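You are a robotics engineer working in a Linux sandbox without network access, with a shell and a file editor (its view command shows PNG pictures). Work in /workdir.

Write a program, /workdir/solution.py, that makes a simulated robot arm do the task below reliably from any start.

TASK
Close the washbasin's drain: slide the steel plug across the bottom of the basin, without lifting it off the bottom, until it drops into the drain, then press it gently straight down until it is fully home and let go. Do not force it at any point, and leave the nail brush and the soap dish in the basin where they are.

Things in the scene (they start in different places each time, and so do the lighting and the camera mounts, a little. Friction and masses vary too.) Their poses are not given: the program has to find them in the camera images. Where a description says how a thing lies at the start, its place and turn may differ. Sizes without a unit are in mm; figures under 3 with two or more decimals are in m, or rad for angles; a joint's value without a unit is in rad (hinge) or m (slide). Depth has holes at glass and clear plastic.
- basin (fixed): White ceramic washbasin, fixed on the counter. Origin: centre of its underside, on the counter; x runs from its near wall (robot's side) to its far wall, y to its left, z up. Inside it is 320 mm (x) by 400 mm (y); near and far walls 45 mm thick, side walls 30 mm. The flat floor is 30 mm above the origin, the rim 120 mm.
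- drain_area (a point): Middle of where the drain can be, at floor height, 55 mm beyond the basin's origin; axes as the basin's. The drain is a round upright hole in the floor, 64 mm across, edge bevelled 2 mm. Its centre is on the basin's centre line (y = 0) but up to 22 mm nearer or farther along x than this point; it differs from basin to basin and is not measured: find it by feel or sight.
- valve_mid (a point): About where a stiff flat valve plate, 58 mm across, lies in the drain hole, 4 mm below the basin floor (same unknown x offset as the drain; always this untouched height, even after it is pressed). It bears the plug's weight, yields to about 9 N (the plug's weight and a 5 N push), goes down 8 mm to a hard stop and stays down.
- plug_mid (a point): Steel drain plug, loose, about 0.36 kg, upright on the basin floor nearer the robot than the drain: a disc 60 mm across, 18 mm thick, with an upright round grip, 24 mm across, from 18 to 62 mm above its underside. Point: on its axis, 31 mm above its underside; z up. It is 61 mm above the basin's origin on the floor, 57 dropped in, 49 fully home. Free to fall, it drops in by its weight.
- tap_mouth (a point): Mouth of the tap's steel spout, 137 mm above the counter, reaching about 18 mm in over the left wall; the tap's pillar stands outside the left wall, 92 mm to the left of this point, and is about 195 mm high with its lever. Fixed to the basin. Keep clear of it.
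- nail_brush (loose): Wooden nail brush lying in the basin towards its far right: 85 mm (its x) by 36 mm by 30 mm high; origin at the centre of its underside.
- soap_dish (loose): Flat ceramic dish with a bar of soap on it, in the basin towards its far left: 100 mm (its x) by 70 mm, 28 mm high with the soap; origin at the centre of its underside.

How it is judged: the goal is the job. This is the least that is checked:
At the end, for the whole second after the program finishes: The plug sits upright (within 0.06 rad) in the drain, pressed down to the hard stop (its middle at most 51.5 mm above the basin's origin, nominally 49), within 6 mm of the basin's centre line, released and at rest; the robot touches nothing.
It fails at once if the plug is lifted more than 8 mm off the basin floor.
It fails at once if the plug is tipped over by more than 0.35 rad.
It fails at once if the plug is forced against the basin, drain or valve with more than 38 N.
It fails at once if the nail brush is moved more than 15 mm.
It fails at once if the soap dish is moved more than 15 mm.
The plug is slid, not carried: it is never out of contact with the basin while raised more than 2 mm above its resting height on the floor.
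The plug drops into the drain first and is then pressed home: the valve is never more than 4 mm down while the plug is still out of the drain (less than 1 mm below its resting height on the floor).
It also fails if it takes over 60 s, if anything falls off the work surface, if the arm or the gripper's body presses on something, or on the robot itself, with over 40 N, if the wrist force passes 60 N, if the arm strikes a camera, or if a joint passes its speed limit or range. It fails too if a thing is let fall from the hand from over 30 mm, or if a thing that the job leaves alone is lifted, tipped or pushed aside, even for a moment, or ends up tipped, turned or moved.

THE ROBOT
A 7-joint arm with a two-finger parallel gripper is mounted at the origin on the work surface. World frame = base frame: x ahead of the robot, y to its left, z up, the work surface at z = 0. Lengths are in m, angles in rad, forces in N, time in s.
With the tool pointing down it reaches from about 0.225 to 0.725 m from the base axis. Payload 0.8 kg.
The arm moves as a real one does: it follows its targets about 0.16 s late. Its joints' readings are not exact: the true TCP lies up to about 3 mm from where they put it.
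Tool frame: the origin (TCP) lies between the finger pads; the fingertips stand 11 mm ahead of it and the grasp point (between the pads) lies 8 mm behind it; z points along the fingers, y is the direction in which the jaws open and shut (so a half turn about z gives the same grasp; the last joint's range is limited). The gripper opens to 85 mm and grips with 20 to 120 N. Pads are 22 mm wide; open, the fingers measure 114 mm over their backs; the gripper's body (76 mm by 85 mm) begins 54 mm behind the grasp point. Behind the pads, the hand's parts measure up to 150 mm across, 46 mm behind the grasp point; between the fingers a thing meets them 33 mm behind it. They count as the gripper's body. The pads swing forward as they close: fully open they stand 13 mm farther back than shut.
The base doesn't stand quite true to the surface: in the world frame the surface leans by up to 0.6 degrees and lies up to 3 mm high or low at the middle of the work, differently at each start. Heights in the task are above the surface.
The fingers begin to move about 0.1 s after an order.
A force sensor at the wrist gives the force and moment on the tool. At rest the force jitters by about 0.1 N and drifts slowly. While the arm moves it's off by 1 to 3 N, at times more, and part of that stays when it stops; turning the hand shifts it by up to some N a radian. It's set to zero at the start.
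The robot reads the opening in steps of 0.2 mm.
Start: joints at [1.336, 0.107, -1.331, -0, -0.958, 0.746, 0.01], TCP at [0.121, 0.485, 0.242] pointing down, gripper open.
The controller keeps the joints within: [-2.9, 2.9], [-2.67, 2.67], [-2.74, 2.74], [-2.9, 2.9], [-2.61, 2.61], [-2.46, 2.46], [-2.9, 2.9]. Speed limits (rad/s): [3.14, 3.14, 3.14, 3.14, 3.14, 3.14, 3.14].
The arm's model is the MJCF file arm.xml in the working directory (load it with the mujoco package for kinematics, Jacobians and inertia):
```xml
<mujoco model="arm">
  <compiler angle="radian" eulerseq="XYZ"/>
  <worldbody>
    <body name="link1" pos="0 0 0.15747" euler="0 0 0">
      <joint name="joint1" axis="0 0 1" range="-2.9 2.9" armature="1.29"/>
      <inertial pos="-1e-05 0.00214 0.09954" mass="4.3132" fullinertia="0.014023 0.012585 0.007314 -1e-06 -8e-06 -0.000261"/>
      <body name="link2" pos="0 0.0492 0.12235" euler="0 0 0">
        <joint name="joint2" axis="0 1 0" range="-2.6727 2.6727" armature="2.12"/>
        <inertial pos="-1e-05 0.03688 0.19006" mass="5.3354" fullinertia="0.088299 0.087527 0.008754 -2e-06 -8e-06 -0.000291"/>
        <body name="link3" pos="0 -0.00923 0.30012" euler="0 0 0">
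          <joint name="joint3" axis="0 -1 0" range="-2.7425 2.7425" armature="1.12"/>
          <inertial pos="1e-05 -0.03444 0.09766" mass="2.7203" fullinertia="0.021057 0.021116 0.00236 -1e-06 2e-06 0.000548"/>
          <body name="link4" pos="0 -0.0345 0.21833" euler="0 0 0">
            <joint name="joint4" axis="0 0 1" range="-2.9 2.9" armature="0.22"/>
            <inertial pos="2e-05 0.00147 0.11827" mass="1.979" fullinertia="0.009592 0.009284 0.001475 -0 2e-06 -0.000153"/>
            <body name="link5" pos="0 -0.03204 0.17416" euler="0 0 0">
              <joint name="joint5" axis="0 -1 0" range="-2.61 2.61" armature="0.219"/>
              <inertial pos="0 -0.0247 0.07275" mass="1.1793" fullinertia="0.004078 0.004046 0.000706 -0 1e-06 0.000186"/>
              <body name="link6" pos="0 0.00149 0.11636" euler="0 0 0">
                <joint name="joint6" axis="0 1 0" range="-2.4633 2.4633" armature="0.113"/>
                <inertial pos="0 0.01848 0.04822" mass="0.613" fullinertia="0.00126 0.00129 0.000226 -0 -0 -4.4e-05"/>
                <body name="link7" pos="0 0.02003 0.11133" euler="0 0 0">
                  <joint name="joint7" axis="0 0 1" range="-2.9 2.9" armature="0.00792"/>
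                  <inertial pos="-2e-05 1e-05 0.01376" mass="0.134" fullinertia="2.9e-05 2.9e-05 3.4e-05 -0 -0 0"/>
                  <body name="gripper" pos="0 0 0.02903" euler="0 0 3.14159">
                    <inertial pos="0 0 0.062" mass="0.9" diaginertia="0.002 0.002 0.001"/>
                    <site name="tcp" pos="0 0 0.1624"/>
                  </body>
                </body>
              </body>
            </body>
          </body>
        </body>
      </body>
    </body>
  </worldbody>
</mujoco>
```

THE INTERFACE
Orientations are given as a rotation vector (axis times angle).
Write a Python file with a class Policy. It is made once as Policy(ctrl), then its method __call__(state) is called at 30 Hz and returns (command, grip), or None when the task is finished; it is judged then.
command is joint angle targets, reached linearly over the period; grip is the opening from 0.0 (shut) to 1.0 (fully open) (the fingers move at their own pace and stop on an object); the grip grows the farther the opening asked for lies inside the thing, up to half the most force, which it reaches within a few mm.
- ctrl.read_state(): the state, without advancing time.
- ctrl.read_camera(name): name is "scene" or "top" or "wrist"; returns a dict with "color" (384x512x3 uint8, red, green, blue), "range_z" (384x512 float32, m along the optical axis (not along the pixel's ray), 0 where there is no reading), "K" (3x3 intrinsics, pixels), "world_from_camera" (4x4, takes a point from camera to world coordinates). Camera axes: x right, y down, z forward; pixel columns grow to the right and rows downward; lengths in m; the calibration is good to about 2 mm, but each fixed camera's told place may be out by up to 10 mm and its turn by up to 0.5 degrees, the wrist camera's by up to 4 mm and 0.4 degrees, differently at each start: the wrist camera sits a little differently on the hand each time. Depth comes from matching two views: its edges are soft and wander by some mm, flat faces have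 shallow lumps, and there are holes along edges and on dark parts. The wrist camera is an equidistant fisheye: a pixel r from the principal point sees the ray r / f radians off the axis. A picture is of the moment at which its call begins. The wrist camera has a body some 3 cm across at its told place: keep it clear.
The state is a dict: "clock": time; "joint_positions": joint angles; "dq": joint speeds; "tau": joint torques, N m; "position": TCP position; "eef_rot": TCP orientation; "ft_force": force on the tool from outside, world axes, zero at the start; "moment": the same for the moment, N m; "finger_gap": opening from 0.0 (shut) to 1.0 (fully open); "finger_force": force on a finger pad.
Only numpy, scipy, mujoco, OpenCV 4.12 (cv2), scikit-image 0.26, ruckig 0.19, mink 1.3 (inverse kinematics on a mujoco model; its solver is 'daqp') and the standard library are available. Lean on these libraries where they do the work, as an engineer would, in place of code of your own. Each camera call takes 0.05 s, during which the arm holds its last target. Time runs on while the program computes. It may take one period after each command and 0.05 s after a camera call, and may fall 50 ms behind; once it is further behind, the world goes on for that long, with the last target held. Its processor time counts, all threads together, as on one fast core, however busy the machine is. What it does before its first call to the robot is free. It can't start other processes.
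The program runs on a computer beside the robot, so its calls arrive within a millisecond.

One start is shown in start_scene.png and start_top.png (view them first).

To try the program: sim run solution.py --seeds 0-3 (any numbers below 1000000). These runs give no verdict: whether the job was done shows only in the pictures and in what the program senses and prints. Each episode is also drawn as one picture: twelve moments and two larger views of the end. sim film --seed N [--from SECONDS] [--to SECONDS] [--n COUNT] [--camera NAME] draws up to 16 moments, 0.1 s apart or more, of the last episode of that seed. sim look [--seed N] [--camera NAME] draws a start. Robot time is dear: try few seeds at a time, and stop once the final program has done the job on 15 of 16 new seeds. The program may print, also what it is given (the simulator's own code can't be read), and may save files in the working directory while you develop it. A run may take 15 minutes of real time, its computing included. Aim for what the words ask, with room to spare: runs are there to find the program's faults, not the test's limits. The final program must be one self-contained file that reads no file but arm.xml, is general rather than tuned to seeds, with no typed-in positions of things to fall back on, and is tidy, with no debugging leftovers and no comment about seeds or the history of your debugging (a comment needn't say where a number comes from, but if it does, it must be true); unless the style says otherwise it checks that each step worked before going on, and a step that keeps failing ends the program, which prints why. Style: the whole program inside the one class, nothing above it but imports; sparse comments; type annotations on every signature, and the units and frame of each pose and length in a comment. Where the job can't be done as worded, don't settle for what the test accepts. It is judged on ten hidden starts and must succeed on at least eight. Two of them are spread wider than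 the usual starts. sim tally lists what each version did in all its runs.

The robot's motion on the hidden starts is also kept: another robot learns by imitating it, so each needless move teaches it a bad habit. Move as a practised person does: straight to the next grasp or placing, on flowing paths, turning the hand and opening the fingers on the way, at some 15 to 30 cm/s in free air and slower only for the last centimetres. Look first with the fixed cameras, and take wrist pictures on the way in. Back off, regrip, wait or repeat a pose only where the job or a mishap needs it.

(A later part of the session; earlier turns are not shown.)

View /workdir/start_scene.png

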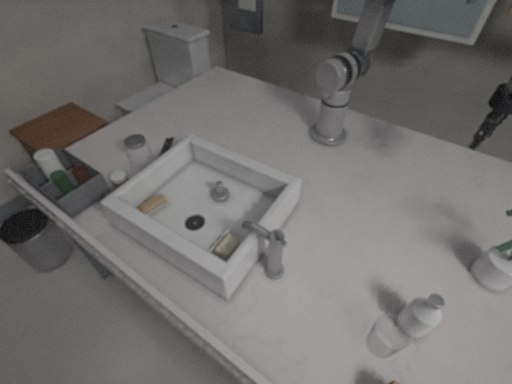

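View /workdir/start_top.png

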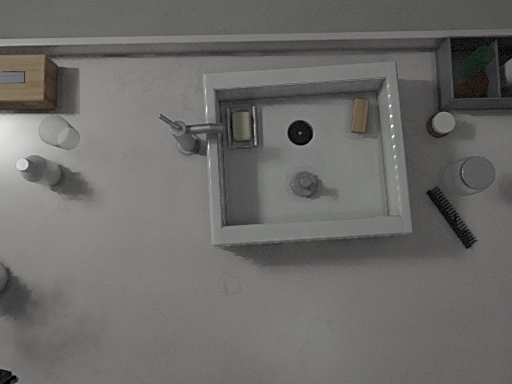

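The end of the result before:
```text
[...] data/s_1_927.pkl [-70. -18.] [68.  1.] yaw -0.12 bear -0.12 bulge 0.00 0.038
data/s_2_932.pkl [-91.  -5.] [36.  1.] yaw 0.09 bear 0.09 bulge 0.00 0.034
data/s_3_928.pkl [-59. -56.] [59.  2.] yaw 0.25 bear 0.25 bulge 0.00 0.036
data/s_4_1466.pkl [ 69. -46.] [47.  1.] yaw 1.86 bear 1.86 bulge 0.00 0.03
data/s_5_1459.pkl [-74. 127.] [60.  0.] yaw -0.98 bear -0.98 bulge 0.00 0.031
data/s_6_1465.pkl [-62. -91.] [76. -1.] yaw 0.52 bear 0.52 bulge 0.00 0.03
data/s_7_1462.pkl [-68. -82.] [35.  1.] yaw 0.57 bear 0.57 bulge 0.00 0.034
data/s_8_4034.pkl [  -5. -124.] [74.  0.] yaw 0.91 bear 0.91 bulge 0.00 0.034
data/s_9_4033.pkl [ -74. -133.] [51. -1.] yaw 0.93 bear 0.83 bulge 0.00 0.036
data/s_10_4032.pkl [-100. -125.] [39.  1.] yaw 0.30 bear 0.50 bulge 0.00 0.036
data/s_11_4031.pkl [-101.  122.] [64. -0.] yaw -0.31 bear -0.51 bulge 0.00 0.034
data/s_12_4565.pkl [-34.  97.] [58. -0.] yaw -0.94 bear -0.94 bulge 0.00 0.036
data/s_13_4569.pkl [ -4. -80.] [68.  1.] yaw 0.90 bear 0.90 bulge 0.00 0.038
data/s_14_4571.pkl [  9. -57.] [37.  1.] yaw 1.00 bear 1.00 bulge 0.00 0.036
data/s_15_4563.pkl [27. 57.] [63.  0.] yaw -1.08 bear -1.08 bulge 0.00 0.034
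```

```bash
cd /workdir; cat > dev/show.py <<'E'
import pickle,sys,numpy as np
np.set_printoptions(precision=1,suppress=True,linewidth=200,floatmode='fixed')
log,pics=pickle.load(open(f'data/r_{sys.argv[1]}.pkl','rb'));t0=float(sys.argv[2]);st=int(sys.argv[3])
for i,l in enumerate(log):
    if l['clock']>=t0 and i%st==0: print('%.2f %-7s'%(l['clock'],l['ph']),l['position']*1000,'cmd',l['pose'][:3]*1000,'F',l['F'],'M',l['moment']*100,'gap %.1f ff %.0f sunk %.1f'%(l['finger_gap']*85,l['finger_force'],l['sunk']*1000))
E
python dev/mk.py; sim run dev/logged.py --seeds 0; python dev/show.py $(ls -t data/r_* | head -1 | sed 's/.*r_\(.*\).pkl/\1/') 1.5 2
```

```text
seed 0: ran (14.25 s)
  peaks (forces smoothed over 0.04 s; joint_speed as a share of its limit): {'wrist_N': 12.66, 'joint_speed': 0.27}
  printed:
    tag 489_86 plug(b) [-70. -18.] drain(b) [68.  1.] yaw -0.12 bulge 0.00 cpu 34
     look t1.98 True tcp [455.4 120.1 227.7] plug [477.8  83.8] drain [615.8  66.3] floor 32.6 sunk 0.0 cpu 40
     look t2.57 True tcp [483.8  86.1 165.6] plug [478.3  83.9] drain [616.3  66.2] floor 32.6 sunk 0.1 cpu 26
     look t4.92 True tcp [528.1  77.6  83.2] plug [527.3  77.2] drain [616.6  66.4] floor 32.0 sunk 0.0 cpu 25
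     look t11.37 False tcp [617.7  67.4 148.8] plug [527.3  77.2] drain [614.9  67.3] floor 32.5 sunk 11.9 cpu 27
    Attempt failed: the plug is not fully home
     look t12.08 False tcp [576.6  71.3 153.3] plug [527.3  77.2] drain [617.1  66.1] floor 32.4 sunk 11.9 cpu 28
     look t12.17 False tcp [563.4  72.9 153.9] plug [527.3  77.2] drain [617.1  66. ] floor 32.4 sunk 11.9 cpu 26
     look t12.25 False tcp [555.3  74.  154.4] plug [527.3  77.2] drain [616.1  66.3] floor 32.4 sunk 11.9 cpu 27
     look t12.33 False tcp [549.2  74.5 154.1] plug [527.3  77.2] drain [616.3  66.1] floor 32.4 sunk 11.9 cpu 24
     look t12.42 False tcp [544.2  75.1 153.1] plug [527.3  77.2] drain [616.3  66. ] floor 32.3 sunk 11.9 cpu 23
     look t12.42 False tcp [544.2  75.1 153.1] plug [527.3  77.2] drain [616.3  66. ] floor 32.3 sunk 11.9 cpu 26
    Attempt failed: the wrist camera cannot find the plug
     look t12.42 False tcp [544.2  75.1 153.1] plug [527.3  77.2] drain [617.   65.5] floor 32.3 sunk 11.9 cpu 26
     look t12.60 False tcp [537.1  75.8 152. ] plug [527.3  77.2] drain [617.1  65.6] floor 32.4 sunk 11.9 cpu 27
     look t12.68 False tcp [536.2  75.8 152. ] plug [527.3  77.2] drain [617.2  65.5] floor 32.4 sunk 11.9 cpu 29
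     look t12.77 False tcp [536.1  75.9 152.7] plug [527.3  77.2] drain [617.1  65.4] floor 32.4 sunk 11.9 cpu 28
     look t12.85 False tcp [535.9  76.  153. ] plug [527.3  77.2] drain [616.4  65.6] floor 32.3 sunk 11.9 cpu 23
     look t12.85 False tcp [535.9  76.  153. ] plug [527.3  77.2] drain [616.9  65.3] floor 32.3 sunk 11.9 cpu 31
    Attempt failed: the wrist camera cannot find the plug
    Stopped: the wrist camera cannot find the plug, after 3 attempts
      _reach   t 0.0-12.8 Fz -1.3..1.1 Fxy 2.1 sunk 11.9
      _grasp   t 3.5-3.7 Fz -0.1..0.2 Fxy 0.2 sunk 0.1
      _slide   t 3.8-8.0 Fz -3.8..9.6 Fxy 3.5 sunk 2.9
      _press   t 8.0-10.0 Fz -3.7..11.9 Fxy 4.4 sunk 11.9
      _let_go  t 10.1-11.3 Fz -1.4..12.5 Fxy 4.6 sunk 11.9
seed 0 drawn, picture: /workdir/pics/film_19_0.png
1 run
1.52 _reach  [350.9 232.5 232.3] cmd [397.9 183.6 232.1] F [ 1.0  0.8 -0.2] M [-1.5  0.0  0.2] gap 40.1 ff 0 sunk 0.0
1.58 _reach  [367.0 215.2 232.4] cmd [414.1 166.3 232.1] F [0.1 0.4 0.7] M [-2.1  0.7  0.2] gap 40.1 ff 0 sunk 0.0
1.65 _reach  [383.2 198.0 232.4] cmd [429.8 149.6 232.0] F [0.5 0.3 1.1] M [-1.6  0.1 -0.4] gap 40.1 ff 0 sunk 0.0
1.72 _reach  [399.2 180.8 232.3] cmd [444.2 134.2 231.3] F [ 0.8  0.8 -0.2] M [-2.8 -0.2 -0.5] gap 40.1 ff 0 sunk 0.0
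1.78 _reach  [415.1 163.9 232.1] cmd [456.6 120.8 229.5] F [-1.4 -0.2 -0.4] M [-3.8 -0.1 -0.4] gap 40.1 ff 0 sunk 0.0
1.85 _reach  [430.1 147.8 231.6] cmd [466.8 109.7 226.1] F [ 1.2 -1.0 -0.2] M [-5.4 -2.0 -0.7] gap 40.1 ff 0 sunk 0.0
1.92 _reach  [443.7 133.1 230.2] cmd [474.8 100.7 221.1] F [ 1.3 -0.8  0.8] M [-6.0 -2.9 -0.2] gap 40.1 ff 0 sunk 0.0
1.98 _reach  [455.4 120.1 227.7] cmd [480.6  94.0 214.6] F [ 0.2 -1.1  0.4] M [-6.2 -3.0  0.2] gap 40.1 ff 0 sunk 0.0
2.10 _reach  [469.5 102.8 220.4] cmd [484.1  89.5 206.5] F [ 0.2 -1.0  0.2] M [-11.6  -5.0  -0.3] gap 40.1 ff 0 sunk 0.0
2.17 _reach  [473.9  97.7 216.8] cmd [485.6  87.1 197.3] F [-1.0  0.1  0.0] M [-2.0  3.7 -1.1] gap 40.1 ff 0 sunk 0.0
2.23 _reach  [479.8  93.3 212.0] cmd [485.6  86.1 187.4] F [-0.1  0.1  0.5] M [-5.8 -0.7 -0.1] gap 40.1 ff 0 sunk 0.0
2.30 _reach  [484.0  90.1 205.3] cmd [484.9  85.8 177.4] F [0.4 0.4 0.9] M [-5.6 -4.3 -0.4] gap 40.1 ff 0 sunk 0.0
2.37 _reach  [485.0  88.2 196.1] cmd [484.2  85.6 167.4] F [-0.4 -0.1 -0.3] M [-4.4 -1.7  0.0] gap 40.1 ff 0 sunk 0.0
2.43 _reach  [484.6  87.0 185.6] cmd [483.4  85.4 157.4] F [ 0.2 -0.1 -0.8] M [-4.0 -0.8 -0.4] gap 40.1 ff 0 sunk 0.0
2.50 _reach  [484.1  86.4 175.4] cmd [482.7  85.2 147.7] F [-0.5 -0.2 -0.3] M [-3.8  0.8 -0.7] gap 40.1 ff 0 sunk 0.0
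2.57 _reach  [483.8  86.1 165.6] cmd [482.0  85.0 139.0] F [ 0.2 -0.3  0.3] M [-3.1 -0.6 -1.1] gap 40.1 ff 0 sunk 0.1
2.68 _reach  [481.8  85.5 149.6] cmd [481.3  84.8 131.7] F [-0.4  0.0 -1.1] M [-3.7  3.0 -0.7] gap 40.1 ff 0 sunk 0.1
2.75 _reach  [481.8  85.2 143.6] cmd [481.0  84.8 125.6] F [-0.0  0.3 -0.4] M [-3.9  1.5 -0.1] gap 40.1 ff 0 sunk 0.1
2.82 _reach  [482.6  85.3 138.0] cmd [480.7  84.7 120.2] F [0.5 0.0 0.5] M [-2.6 -2.7 -0.3] gap 40.1 ff 0 sunk 0.1
2.88 _reach  [481.7  85.0 131.4] cmd [480.5  84.6 114.9] F [-0.0 -0.6  0.2] M [-3.1 -0.0 -0.7] gap 40.1 ff 0 sunk 0.1
2.95 _reach  [480.9  84.7 125.0] cmd [480.2  84.5 109.1] F [0.1 0.1 0.2] M [-3.6  0.9 -0.4] gap 40.1 ff 0 sunk 0.1
3.02 _reach  [480.8  84.6 119.5] cmd [479.9  84.4 102.8] F [-0.6 -0.9  0.7] M [-3.6  0.0 -0.1] gap 40.1 ff 0 sunk 0.1
3.08 _reach  [480.9  84.6 114.0] cmd [479.7  84.3  96.6] F [0.5 0.7 0.5] M [-3.2 -0.3 -0.5] gap 40.1 ff 0 sunk 0.1
3.15 _reach  [480.6  84.5 108.0] cmd [479.4  84.2  91.1] F [ 0.2  0.1 -0.2] M [-3.5  0.1 -0.4] gap 40.1 ff 0 sunk 0.1
3.22 _reach  [480.1  84.3 101.6] cmd [479.1  84.2  86.8] F [-0.2 -0.5  0.4] M [-3.4 -0.1  0.0] gap 40.1 ff 0 sunk 0.1
3.28 _reach  [479.5  84.2  95.7] cmd [478.9  84.1  84.1] F [ 0.0 -0.1 -0.2] M [-3.4  0.2 -0.2] gap 40.1 ff 0 sunk 0.1
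3.35 _reach  [479.1  84.0  90.7] cmd [478.6  84.0  82.9] F [-0.3 -0.5 -0.0] M [-3.3  0.7 -0.7] gap 40.1 ff 0 sunk 0.1
3.42 _reach  [478.7  83.9  87.0] cmd [478.4  83.9  82.5] F [-0.6  0.0 -0.1] M [-2.9  0.8 -0.8] gap 40.1 ff 0 sunk 0.1
3.48 _reach  [478.5  84.0  84.7] cmd [478.3  83.9  82.5] F [-0.3  0.5 -0.3] M [-2.0  0.9 -0.2] gap 40.1 ff 0 sunk 0.1
3.55 _grasp  [478.5  84.0  83.6] cmd [478.3  83.9  82.5] F [ 0.1 -0.2  0.1] M [-2.9  1.0 -0.2] gap 40.1 ff 0 sunk 0.1
3.62 _grasp  [478.7  84.0  83.3] cmd [478.3  83.9  82.5] F [-0.1  0.0  0.0] M [-3.1  0.8  0.0] gap 40.1 ff 0 sunk 0.1
3.68 _grasp  [478.8  84.0  83.1] cmd [478.3  83.9  82.5] F [0.1 0.1 0.0] M [-2.9  0.8 -0.3] gap 31.7 ff 0 sunk 0.1
3.75 _slide  [478.7  84.0  83.2] cmd [478.3  83.9  82.5] F [-0.8 -0.3  4.9] M [15.5 19.8 -0.1] gap 22.2 ff 46 sunk 0.0
3.82 _slide  [479.2  83.9  83.3] cmd [478.4  83.9  82.4] F [ 0.2 -0.3  1.7] M [-4.5  4.8 -0.7] gap 21.7 ff 61 sunk 0.0
3.88 _slide  [479.2  83.9  83.3] cmd [478.8  83.8  82.3] F [ 0.3 -0.8  1.4] M [-8.3 -2.3 -1.0] gap 21.7 ff 61 sunk 0.0
3.95 _slide  [479.2  83.9  83.3] cmd [479.5  83.7  82.3] F [-0.1 -0.2  2.4] M [2.2 3.3 0.7] gap 21.7 ff 61 sunk 0.0
4.02 _slide  [479.2  83.9  83.3] cmd [480.7  83.6  82.4] F [-0.8 -0.2  4.6] M [ 2.6 11.8  0.7] gap 21.7 ff 61 sunk 0.0
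4.08 _slide  [479.2  83.9  83.3] cmd [482.5  83.4  82.5] F [-1.6 -0.3  8.3] M [ 3.7 28.0  0.6] gap 21.7 ff 62 sunk 0.0
4.15 _slide  [479.2  83.9  83.2] cmd [484.8  83.1  82.8] F [-2.7  0.1  9.6] M [10.6 44.4  1.7] gap 21.7 ff 62 sunk 0.0
4.22 _slide  [480.1  83.8  83.2] cmd [487.8  82.7  83.0] F [-2.4 -0.2  9.4] M [10.2 42.8  1.1] gap 21.7 ff 62 sunk 0.0
4.28 _slide  [482.3  83.6  83.2] cmd [491.4  82.2  83.2] F [-1.9  0.0  7.9] M [ 7.2 35.1  0.3] gap 21.7 ff 62 sunk 0.0
4.35 _slide  [484.5  83.3  83.2] cmd [495.7  81.7  83.4] F [-2.3 -0.3  7.4] M [ 9.5 36.6  0.5] gap 21.7 ff 62 sunk 0.0
4.42 _slide  [487.6  82.9  83.3] cmd [500.6  81.0  83.6] F [-2.5  0.3  7.2] M [12.0 34.2  1.4] gap 21.7 ff 62 sunk 0.0
4.48 _slide  [491.3  82.4  83.2] cmd [506.0  80.3  83.7] F [-2.0  0.3  6.5] M [11.2 31.5  1.5] gap 21.7 ff 62 sunk 0.0
4.55 _slide  [495.5  81.8  83.2] cmd [511.9  79.6  83.9] F [-1.5  0.6  6.2] M [11.7 30.8  0.9] gap 21.7 ff 62 sunk 0.0
4.62 _slide  [500.3  81.2  83.2] cmd [518.3  78.8  84.0] F [-2.0 -0.3  6.2] M [11.5 30.6  1.8] gap 21.7 ff 62 sunk 0.0
4.68 _slide  [505.7  80.5  83.2] cmd [525.1  77.9  84.1] F [-2.3 -0.9  6.6] M [11.8 28.5  1.1] gap 21.7 ff 62 sunk 0.0
4.75 _slide  [511.6  79.7  83.2] cmd [532.1  77.0  84.3] F [-2.1 -0.7  6.5] M [11.4 27.9  1.3] gap 21.7 ff 62 sunk 0.0
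4.82 _slide  [517.9  78.9  83.2] cmd [539.3  76.1  84.4] F [-1.7 -0.1  5.6] M [11.1 27.1  1.4] gap 21.7 ff 62 sunk 0.0
4.88 _slide  [524.6  78.0  83.2] cmd [546.7  75.1  84.5] F [-1.5 -0.5  6.2] M [11.6 26.8  2.1] gap 21.7 ff 62 sunk 0.0
5.00 _slide  [536.9  76.4  83.1] cmd [554.2  74.3  84.6] F [-0.7 -0.4  6.5] M [11.9 22.7  1.4] gap 21.7 ff 62 sunk 0.0
5.07 _slide  [542.2  75.7  83.1] cmd [561.7  73.5  84.7] F [-1.3 -0.6  5.2] M [ 9.2 23.8  1.4] gap 21.7 ff 62 sunk 0.0
5.13 _slide  [546.9  75.2  83.1] cmd [568.9  72.6  84.8] F [-3.4 -0.3  5.4] M [10.7 35.8  1.5] gap 21.7 ff 62 sunk 0.0
5.20 _slide  [554.0  74.4  83.1] cmd [575.8  71.8  84.9] F [-1.6 -0.9  5.1] M [10.6 23.8  2.4] gap 21.7 ff 62 sunk 0.0
5.27 _slide  [561.2  73.5  83.1] cmd [582.3  71.0  85.0] F [-1.0 -0.9  5.8] M [10.6 22.9  1.1] gap 21.7 ff 62 sunk 0.0
5.33 _slide  [567.9  72.8  83.0] cmd [588.4  70.3  85.1] F [-1.6 -0.1  5.6] M [11.7 25.8  1.4] gap 21.7 ff 62 sunk 0.0
5.40 _slide  [574.8  72.0  83.0] cmd [594.0  69.6  85.2] F [-1.8  0.5  5.0] M [12.2 21.8  0.4] gap 21.7 ff 62 sunk 0.0
5.47 _slide  [581.2  71.2  83.0] cmd [599.1  69.0  85.3] F [-1.7 -0.1  6.1] M [12.8 25.2  0.5] gap 21.7 ff 62 sunk 0.0
5.53 _slide  [586.8  70.5  83.0] cmd [603.5  68.5  85.4] F [-1.4 -0.2  6.5] M [13.6 31.5  0.5] gap 21.7 ff 62 sunk 0.0
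5.60 _slide  [592.1  69.8  83.0] cmd [607.3  68.0  85.6] F [-1.8 -0.0  6.5] M [14.6 35.7  1.4] gap 21.7 ff 62 sunk 0.0
5.67 _slide  [596.8  69.2  82.9] cmd [610.4  67.6  85.7] F [-1.1  0.1  6.7] M [13.2 37.7  1.1] gap 21.7 ff 62 sunk 0.0
5.73 _slide  [600.9  68.7  82.8] cmd [612.9  67.3  85.9] F [-0.9 -0.3  6.8] M [13.3 40.5  0.9] gap 21.7 ff 62 sunk 0.0
5.80 _slide  [604.4  68.2  82.7] cmd [614.8  67.1  86.0] F [-1.2  0.1  5.8] M [13.8 42.4  1.1] gap 21.7 ff 62 sunk 0.0
5.87 _slide  [607.3  67.7  82.6] cmd [616.1  67.0  86.1] F [-1.1 -0.4  5.5] M [ 6.6 43.1  0.6] gap 21.7 ff 61 sunk 0.1
5.93 _slide  [609.4  67.4  82.5] cmd [616.9  66.9  86.2] F [-1.0  0.2  5.4] M [ 6.7 48.0  0.4] gap 21.7 ff 61 sunk 0.3
6.00 _slide  [611.0  67.2  82.4] cmd [617.3  66.8  86.3] F [-1.0  0.3  5.0] M [ 6.8 49.2  0.4] gap 21.7 ff 61 sunk 0.4
6.07 _slide  [612.8  67.1  82.4] cmd [617.4  66.8  86.3] F [-0.9  0.4  2.6] M [10.4 32.7  0.6] gap 21.7 ff 61 sunk 0.4
6.13 _slide  [614.6  67.0  82.4] cmd [617.4  66.8  86.2] F [-0.3 -0.0 -0.1] M [ 0.6 17.5 -0.4] gap 21.7 ff 61 sunk 0.4
6.20 _slide  [615.0  66.8  82.4] cmd [617.4  66.8  86.0] F [-0.1 -0.1 -2.1] M [-4.2  2.3 -1.0] gap 21.7 ff 61 sunk 0.4
6.27 _slide  [615.6  66.8  82.3] cmd [617.4  66.8  85.8] F [ 0.4 -0.3 -3.7] M [-1.7 -5.3 -0.1] gap 21.7 ff 61 sunk 0.4
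6.33 _slide  [615.3  66.8  82.7] cmd [617.4  66.8  85.5] F [-0.3 -0.2 -3.6] M [-3.0  4.9 -0.0] gap 21.7 ff 61 sunk 0.1
6.40 _slide  [615.9  66.8  83.2] cmd [617.4  66.8  85.2] F [ 0.1 -0.1 -3.8] M [-2.3 -1.2 -0.0] gap 21.7 ff 61 sunk -0.4
6.47 _slide  [616.4  66.9  83.5] cmd [617.4  66.8  85.0] F [-0.0 -0.2 -3.4] M [-2.8 -0.8 -0.7] gap 21.7 ff 61 sunk -0.8
6.53 _slide  [616.5  66.9  83.6] cmd [617.4  66.8  84.7] F [ 0.0 -0.2 -3.4] M [-2.6  0.9 -0.7] gap 21.7 ff 61 sunk -0.9
6.60 _slide  [616.5  66.9  83.6] cmd [617.4  66.8  84.4] F [ 0.1 -0.2 -3.6] M [-2.8  0.8 -0.4] gap 21.7 ff 61 sunk -0.8
6.67 _slide  [616.5  66.9  83.6] cmd [617.4  66.8  84.2] F [ 0.1 -0.2 -3.7] M [-2.7  1.5 -0.4] gap 21.7 ff 61 sunk -0.8
6.73 _slide  [616.7  66.9  83.7] cmd [617.4  66.8  83.9] F [ 0.2 -0.2 -3.4] M [-3.1 -0.1 -0.3] gap 21.7 ff 61 sunk -0.9
6.80 _slide  [616.8  67.0  83.7] cmd [617.4  66.8  83.7] F [-0.1 -0.0 -3.4] M [-2.4  2.6 -0.2] gap 21.7 ff 61 sunk -0.9
6.87 _slide  [617.1  67.0  83.6] cmd [617.4  66.8  83.4] F [-0.0 -0.0 -3.6] M [-2.7  1.4  0.2] gap 21.7 ff 61 sunk -0.9
6.93 _slide  [617.3  67.0  83.7] cmd [617.4  66.8  83.1] F [ 0.0  0.0 -3.4] M [-2.2  1.7 -0.5] gap 21.7 ff 61 sunk -0.9
7.00 _slide  [617.6  67.0  83.7] cmd [617.4  66.8  82.9] F [-0.0  0.2 -3.5] M [-2.1  1.5  0.1] gap 21.7 ff 61 sunk -1.0
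7.07 _slide  [617.8  67.1  83.7] cmd [617.4  66.8  82.6] F [-0.0 -0.1 -3.6] M [-2.1  1.5 -0.7] gap 21.7 ff 61 sunk -1.0
7.13 _slide  [617.9  67.0  83.7] cmd [617.4  66.8  82.3] F [-0.3  0.1 -3.6] M [-1.5  2.6  0.1] gap 21.7 ff 61 sunk -0.9
7.20 _slide  [618.1  66.9  83.7] cmd [617.4  66.8  82.1] F [-0.0  0.1 -3.7] M [-2.6  1.7 -0.3] gap 21.7 ff 61 sunk -1.0
7.27 _slide  [618.4  66.9  83.8] cmd [617.4  66.8  81.8] F [-0.2  0.1 -3.7] M [-2.1  1.2 -0.5] gap 21.7 ff 61 sunk -1.0
7.33 _slide  [618.4  66.9  83.6] cmd [617.4  66.8  81.6] F [ 0.1 -0.0 -3.7] M [-3.2  1.1 -0.6] gap 21.7 ff 61 sunk -0.9
7.40 _slide  [618.1  66.9  83.1] cmd [617.4  66.8  81.3] F [ 0.1 -0.1 -3.4] M [-2.8  1.1 -0.6] gap 21.7 ff 61 sunk -0.4
7.47 _slide  [617.7  66.8  82.7] cmd [617.4  66.8  81.0] F [ 0.0 -0.2 -3.7] M [-3.2  2.6 -0.5] gap 21.7 ff 61 sunk 0.0
7.53 _slide  [617.8  66.8  82.5] cmd [617.4  66.8  80.8] F [ 0.2 -0.1 -3.7] M [-3.0  1.5 -0.9] gap 21.7 ff 61 sunk 0.2
7.60 _slide  [617.9  66.9  82.4] cmd [617.4  66.8  80.5] F [ 0.3 -0.1 -3.6] M [-2.2  0.2 -0.9] gap 21.7 ff 61 sunk 0.3
7.67 _slide  [618.0  66.9  82.2] cmd [617.5  66.8  80.2] F [ 0.2 -0.0 -3.8] M [-2.6  1.1 -0.1] gap 21.7 ff 61 sunk 0.5
7.73 _slide  [617.9  66.8  81.7] cmd [617.5  66.9  80.0] F [ 0.3  0.2 -3.4] M [-2.5 -0.5 -0.8] gap 21.7 ff 61 sunk 1.0
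7.80 _slide  [617.6  66.8  81.0] cmd [617.6  66.9  79.7] F [ 0.4  0.2 -3.6] M [-2.6  1.2 -0.4] gap 21.7 ff 61 sunk 1.7
7.87 _slide  [617.5  66.8  80.5] cmd [617.6  67.0  79.5] F [ 0.3 -0.1 -3.5] M [-2.6  1.5 -0.5] gap 21.7 ff 61 sunk 2.3
7.93 _slide  [617.6  66.8  80.1] cmd [617.5  67.2  79.2] F [ 0.4  0.2 -3.5] M [-2.7  0.3 -0.3] gap 21.7 ff 61 sunk 2.7
8.00 _slide  [617.7  66.8  79.8] cmd [617.4  67.3  78.9] F [ 0.2 -0.0 -3.5] M [-2.3  0.4 -0.1] gap 21.7 ff 61 sunk 2.9
8.07 _press  [617.7  66.8  79.5] cmd [617.4  67.3  78.2] F [ 0.2  0.1 -3.4] M [-2.5  0.1 -0.8] gap 21.7 ff 61 sunk 3.2
8.13 _press  [617.6  66.8  79.2] cmd [617.4  67.3  77.5] F [ 0.3 -0.2 -3.7] M [-2.5  0.7 -1.1] gap 21.7 ff 61 sunk 3.5
8.20 _press  [617.6  66.8  79.0] cmd [617.4  67.3  76.8] F [-0.0 -0.1 -2.6] M [-1.8  7.3  0.4] gap 21.7 ff 61 sunk 3.7
8.27 _press  [617.7  66.8  79.0] cmd [617.4  67.3  76.1] F [-0.5 -0.1 -0.5] M [-3.0 16.9  0.5] gap 21.7 ff 61 sunk 3.8
8.33 _press  [617.7  66.8  78.9] cmd [617.4  67.3  75.6] F [-1.2 -0.7  1.8] M [-3.3 28.1  0.4] gap 21.7 ff 61 sunk 3.8
8.40 _press  [617.7  66.8  78.9] cmd [617.4  67.3  75.1] F [-1.9 -0.6  4.0] M [-5.3 42.2  0.3] gap 21.7 ff 61 sunk 3.8
8.47 _press  [617.8  66.8  78.8] cmd [617.4  67.3  74.7] F [-2.8 -0.5  5.6] M [-6.7 55.1  1.4] gap 21.7 ff 61 sunk 3.9
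8.53 _press  [617.8  66.8  78.1] cmd [617.4  67.3  74.4] F [-2.7 -0.3  5.6] M [-6.7 56.9  0.4] gap 21.7 ff 61 sunk 4.6
8.60 _press  [617.8  66.8  77.0] cmd [617.4  67.3  74.0] F [-2.2 -0.8  5.2] M [-8.5 48.5  0.4] gap 21.7 ff 61 sunk 5.8
8.67 _press  [617.8  66.8  76.3] cmd [617.4  67.3  73.6] F [-2.4 -0.9  5.0] M [-9.7 49.7  1.0] gap 21.7 ff 61 sunk 6.4
8.73 _press  [617.8  66.8  75.7] cmd [617.4  67.3  73.2] F [-2.1 -0.8  5.6] M [-13.1  50.4   0.2] gap 21.7 ff 61 sunk 7.0
8.80 _press  [617.7  66.8  74.9] cmd [617.4  67.3  72.8] F [-2.1 -0.9  5.3] M [-14.8  48.3   0.7] gap 21.7 ff 61 sunk 7.8
8.87 _press  [617.7  66.9  74.2] cmd [617.4  67.3  72.4] F [-2.3 -0.9  5.0] M [-16.6  45.1   0.2] gap 21.7 ff 61 sunk 8.6
8.93 _press  [617.7  66.8  73.6] cmd [617.4  67.3  72.0] F [-2.5 -1.1  5.3] M [-17.3  43.8   0.4] gap 21.7 ff 61 sunk 9.2
9.00 _press  [617.7  66.9  73.0] cmd [617.4  67.3  71.6] F [-2.1 -1.3  5.4] M [-20.2  42.7   0.7] gap 21.7 ff 61 sunk 9.7
9.07 _press  [617.7  66.9  72.6] cmd [617.4  67.3  71.2] F [-2.2 -1.5  5.1] M [-21.1  41.6   0.3] gap 21.7 ff 61 sunk 10.2
9.13 _press  [617.7  66.9  72.1] cmd [617.4  67.3  70.8] F [-2.0 -1.4  5.4] M [-22.6  41.1   0.3] gap 21.7 ff 61 sunk 10.6
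9.20 _press  [617.7  66.9  71.7] cmd [617.4  67.3  70.5] F [-1.9 -1.5  5.1] M [-23.3  39.4  -0.6] gap 21.7 ff 61 sunk 11.0
9.27 _press  [617.7  66.9  71.3] cmd [617.4  67.3  70.1] F [-1.6 -1.4  5.4] M [-24.6  39.0  -0.1] gap 21.7 ff 61 sunk 11.5
9.33 _press  [617.7  66.9  70.9] cmd [617.4  67.3  69.7] F [-1.8 -1.5  7.1] M [-26.3  37.4  -0.3] gap 21.7 ff 62 sunk 11.9
9.40 _press  [617.7  66.9  70.9] cmd [617.4  67.3  69.4] F [-2.0 -1.6  6.6] M [-26.2  43.6  -0.3] gap 21.7 ff 62 sunk 11.8
9.47 _press  [617.7  66.9  70.9] cmd [617.4  67.3  69.1] F [-2.4 -1.7  7.5] M [-27.4  48.7  -0.5] gap 21.7 ff 62 sunk 11.9
9.53 _press  [617.8  66.9  70.9] cmd [617.4  67.3  68.8] F [-2.5 -1.7  8.0] M [-28.4  53.7  -0.4] gap 21.7 ff 62 sunk 11.9
9.60 _press  [617.8  66.9  70.9] cmd [617.4  67.3  68.5] F [-2.8 -1.6  9.0] M [-28.3  58.7  -0.0] gap 21.7 ff 62 sunk 11.9
9.67 _press  [617.8  66.9  70.8] cmd [617.4  67.3  68.3] F [-3.3 -1.7  9.5] M [-28.9  62.8   0.3] gap 21.7 ff 62 sunk 11.9
9.73 _press  [617.8  66.9  70.8] cmd [617.4  67.3  68.1] F [-3.3 -1.6 10.0] M [-29.8  66.3   0.2] gap 21.7 ff 62 sunk 11.9
9.80 _press  [617.8  66.9  70.8] cmd [617.4  67.3  67.9] F [-3.4 -1.5 10.5] M [-29.5  69.7   0.3] gap 21.7 ff 62 sunk 11.9
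9.87 _press  [617.8  66.9  70.8] cmd [617.4  67.3  67.8] F [-3.6 -1.7 10.9] M [-30.2  73.0   0.2] gap 21.7 ff 62 sunk 11.9
9.93 _press  [617.8  66.9  70.8] cmd [617.4  67.3  67.6] F [-3.9 -1.6 11.4] M [-30.3  75.0  -0.2] gap 21.7 ff 62 sunk 11.9
10.00 _press  [617.8  66.9  70.8] cmd [617.4  67.3  67.5] F [-3.7 -1.8 11.8] M [-30.6  78.1   0.1] gap 21.7 ff 62 sunk 11.9
10.07 _let_go [617.8  66.9  70.8] cmd [617.4  67.3  70.8] F [-4.0 -1.9 12.3] M [-31.1  79.7   0.1] gap 21.7 ff 62 sunk 11.9
10.13 _let_go [617.8  66.9  70.8] cmd [617.4  67.3  70.8] F [-3.9 -1.9 12.3] M [-31.1  80.4  -0.6] gap 21.7 ff 62 sunk 11.9
10.20 _let_go [618.3  67.0  70.1] cmd [617.4  67.3  70.8] F [-1.8 -1.0  1.0] M [-12.5  13.2   0.0] gap 25.3 ff 0 sunk 11.9
10.27 _let_go [618.1  67.7  66.9] cmd [617.4  67.3  70.9] F [ 0.4 -0.1 -1.4] M [-3.0 -6.2 -0.8] gap 35.1 ff 0 sunk 11.9
10.33 _let_go [617.1  67.6  67.3] cmd [617.4  67.3  71.6] F [-0.1 -0.2 -0.7] M [-2.3  4.2 -0.1] gap 39.9 ff 0 sunk 11.9
10.40 _let_go [618.6  67.6  69.1] cmd [617.4  67.3  73.5] F [0.4 0.1 1.0] M [-2.5 -3.6 -0.2] gap 40.1 ff 0 sunk 11.9
10.47 _let_go [617.0  67.6  68.3] cmd [617.4  67.3  76.9] F [ 0.7  0.4 -0.1] M [-2.4 -1.2 -0.8] gap 40.1 ff 0 sunk 11.9
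10.53 _let_go [615.3  67.4  68.4] cmd [617.4  67.3  81.8] F [-0.0 -0.2 -0.6] M [-2.7  3.6 -0.3] gap 40.1 ff 0 sunk 11.9
10.60 _let_go [615.7  67.3  71.7] cmd [617.4  67.3  88.4] F [ 0.5 -0.5 -0.3] M [-4.1  0.7 -0.1] gap 40.1 ff 0 sunk 11.9
10.67 _let_go [616.9  67.5  77.1] cmd [617.4  67.3  96.3] F [ 0.9 -0.6  0.6] M [-3.4 -1.8 -0.3] gap 40.1 ff 0 sunk 11.9
10.73 _let_go [617.3  67.6  83.4] cmd [617.4  67.3 105.3] F [ 0.5 -0.6 -0.2] M [-1.9 -0.7 -0.8] gap 40.1 ff 0 sunk 11.9
10.80 _let_go [617.2  67.5  90.5] cmd [617.4  67.3 114.6] F [-0.6 -1.1 -0.1] M [-3.3 -0.2 -0.3] gap 40.1 ff 0 sunk 11.9
10.87 _let_go [617.3  67.6  98.7] cmd [617.4  67.3 123.7] F [-0.5 -0.7 -0.3] M [-3.3  0.7 -0.5] gap 40.1 ff 0 sunk 11.9
10.93 _let_go [617.6  67.7 107.8] cmd [617.4  67.3 132.0] F [ 0.4 -0.9 -0.5] M [-2.7  0.5 -0.1] gap 40.1 ff 0 sunk 11.9
11.00 _let_go [618.0  67.6 117.1] cmd [617.4  67.3 138.9] F [ 0.5 -0.4 -0.4] M [-3.9  0.1 -0.6] gap 40.1 ff 0 sunk 11.9
11.07 _let_go [618.1  67.7 125.9] cmd [617.4  67.3 144.3] F [ 0.6 -0.1 -0.2] M [-3.5  0.8 -0.9] gap 40.1 ff 0 sunk 11.9
11.13 _let_go [618.1  67.7 133.5] cmd [617.4  67.3 148.1] F [-0.1 -0.6  0.4] M [-3.4  0.6  0.1] gap 40.1 ff 0 sunk 11.9
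11.20 _let_go [618.0  67.6 139.7] cmd [617.4  67.3 150.4] F [-0.4  0.3 -0.1] M [-3.4  0.4 -0.4] gap 40.1 ff 0 sunk 11.9
11.27 _let_go [617.9  67.6 144.5] cmd [617.4  67.3 151.4] F [-0.1 -0.2  0.6] M [-3.7  1.5 -0.4] gap 40.1 ff 0 sunk 11.9
11.33 _let_go [617.7  67.5 147.7] cmd [617.4  67.3 151.6] F [-0.3 -0.3  0.1] M [-4.1  0.9 -0.1] gap 40.1 ff 0 sunk 11.9
11.45 _reach  [617.4  67.3 150.2] cmd [617.3  67.3 151.6] F [ 0.2  0.1 -0.3] M [-3.3  0.1 -0.3] gap 40.1 ff 0 sunk 11.9
11.52 _reach  [617.2  67.3 150.5] cmd [616.4  67.4 151.6] F [ 0.2  0.1 -0.2] M [-3.2 -0.1 -0.1] gap 40.1 ff 0 sunk 11.9
11.58 _reach  [617.0  67.2 150.6] cmd [614.1  67.6 151.6] F [ 0.2  0.1 -0.3] M [-2.8 -0.5 -0.2] gap 40.1 ff 0 sunk 11.9
11.65 _reach  [616.7  67.2 151.3] cmd [609.6  68.1 151.6] F [0.4 0.2 0.1] M [-2.6 -0.9 -0.9] gap 40.1 ff 0 sunk 11.9
11.72 _reach  [615.9  67.0 152.5] cmd [603.0  68.8 151.6] F [ 0.4 -0.2  0.2] M [-3.0 -3.4 -0.2] gap 40.1 ff 0 sunk 11.9
11.78 _reach  [613.1  66.9 152.8] cmd [594.2  69.8 151.6] F [ 1.0 -0.5  0.3] M [-4.8 -5.2 -0.7] gap 40.1 ff 0 sunk 11.9
11.85 _reach  [607.4  67.4 152.2] cmd [583.9  70.9 151.6] F [ 0.0 -0.4  0.2] M [-4.7 -3.1 -0.8] gap 40.1 ff 0 sunk 11.9
11.92 _reach  [599.9  68.4 151.9] cmd [572.8  72.2 151.6] F [1.0 0.1 0.3] M [-2.5 -2.9 -0.7] gap 40.1 ff 0 sunk 11.9
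11.98 _reach  [591.4  69.4 152.4] cmd [561.7  73.4 151.6] F [0.4 0.1 0.1] M [-4.0 -2.3 -0.9] gap 40.1 ff 0 sunk 11.9
12.05 _reach  [581.8  70.6 153.1] cmd [551.3  74.5 151.6] F [-0.2  0.5 -0.6] M [-3.5 -1.6  0.1] gap 40.1 ff 0 sunk 11.9
12.17 _reach  [563.4  72.9 153.9] cmd [542.4  75.5 151.5] F [-1.4  0.1 -0.6] M [-3.1  9.1  0.1] gap 40.1 ff 0 sunk 11.9
12.33 _reach  [549.2  74.5 154.1] cmd [535.5  76.0 151.5] F [-0.1  0.5  0.6] M [-2.6  1.3 -0.5] gap 40.1 ff 0 sunk 11.9
12.60 _reach  [537.1  75.8 152.0] cmd [535.4  76.0 153.0] F [ 0.9 -0.3  0.4] M [-2.5  1.0 -0.6] gap 40.1 ff 0 sunk 11.9
12.77 _reach  [536.1  75.9 152.7] cmd [534.6  76.1 152.6] F [ 0.5 -0.5  0.3] M [-2.9 -1.0 -0.4] gap 40.1 ff 0 sunk 11.9
```

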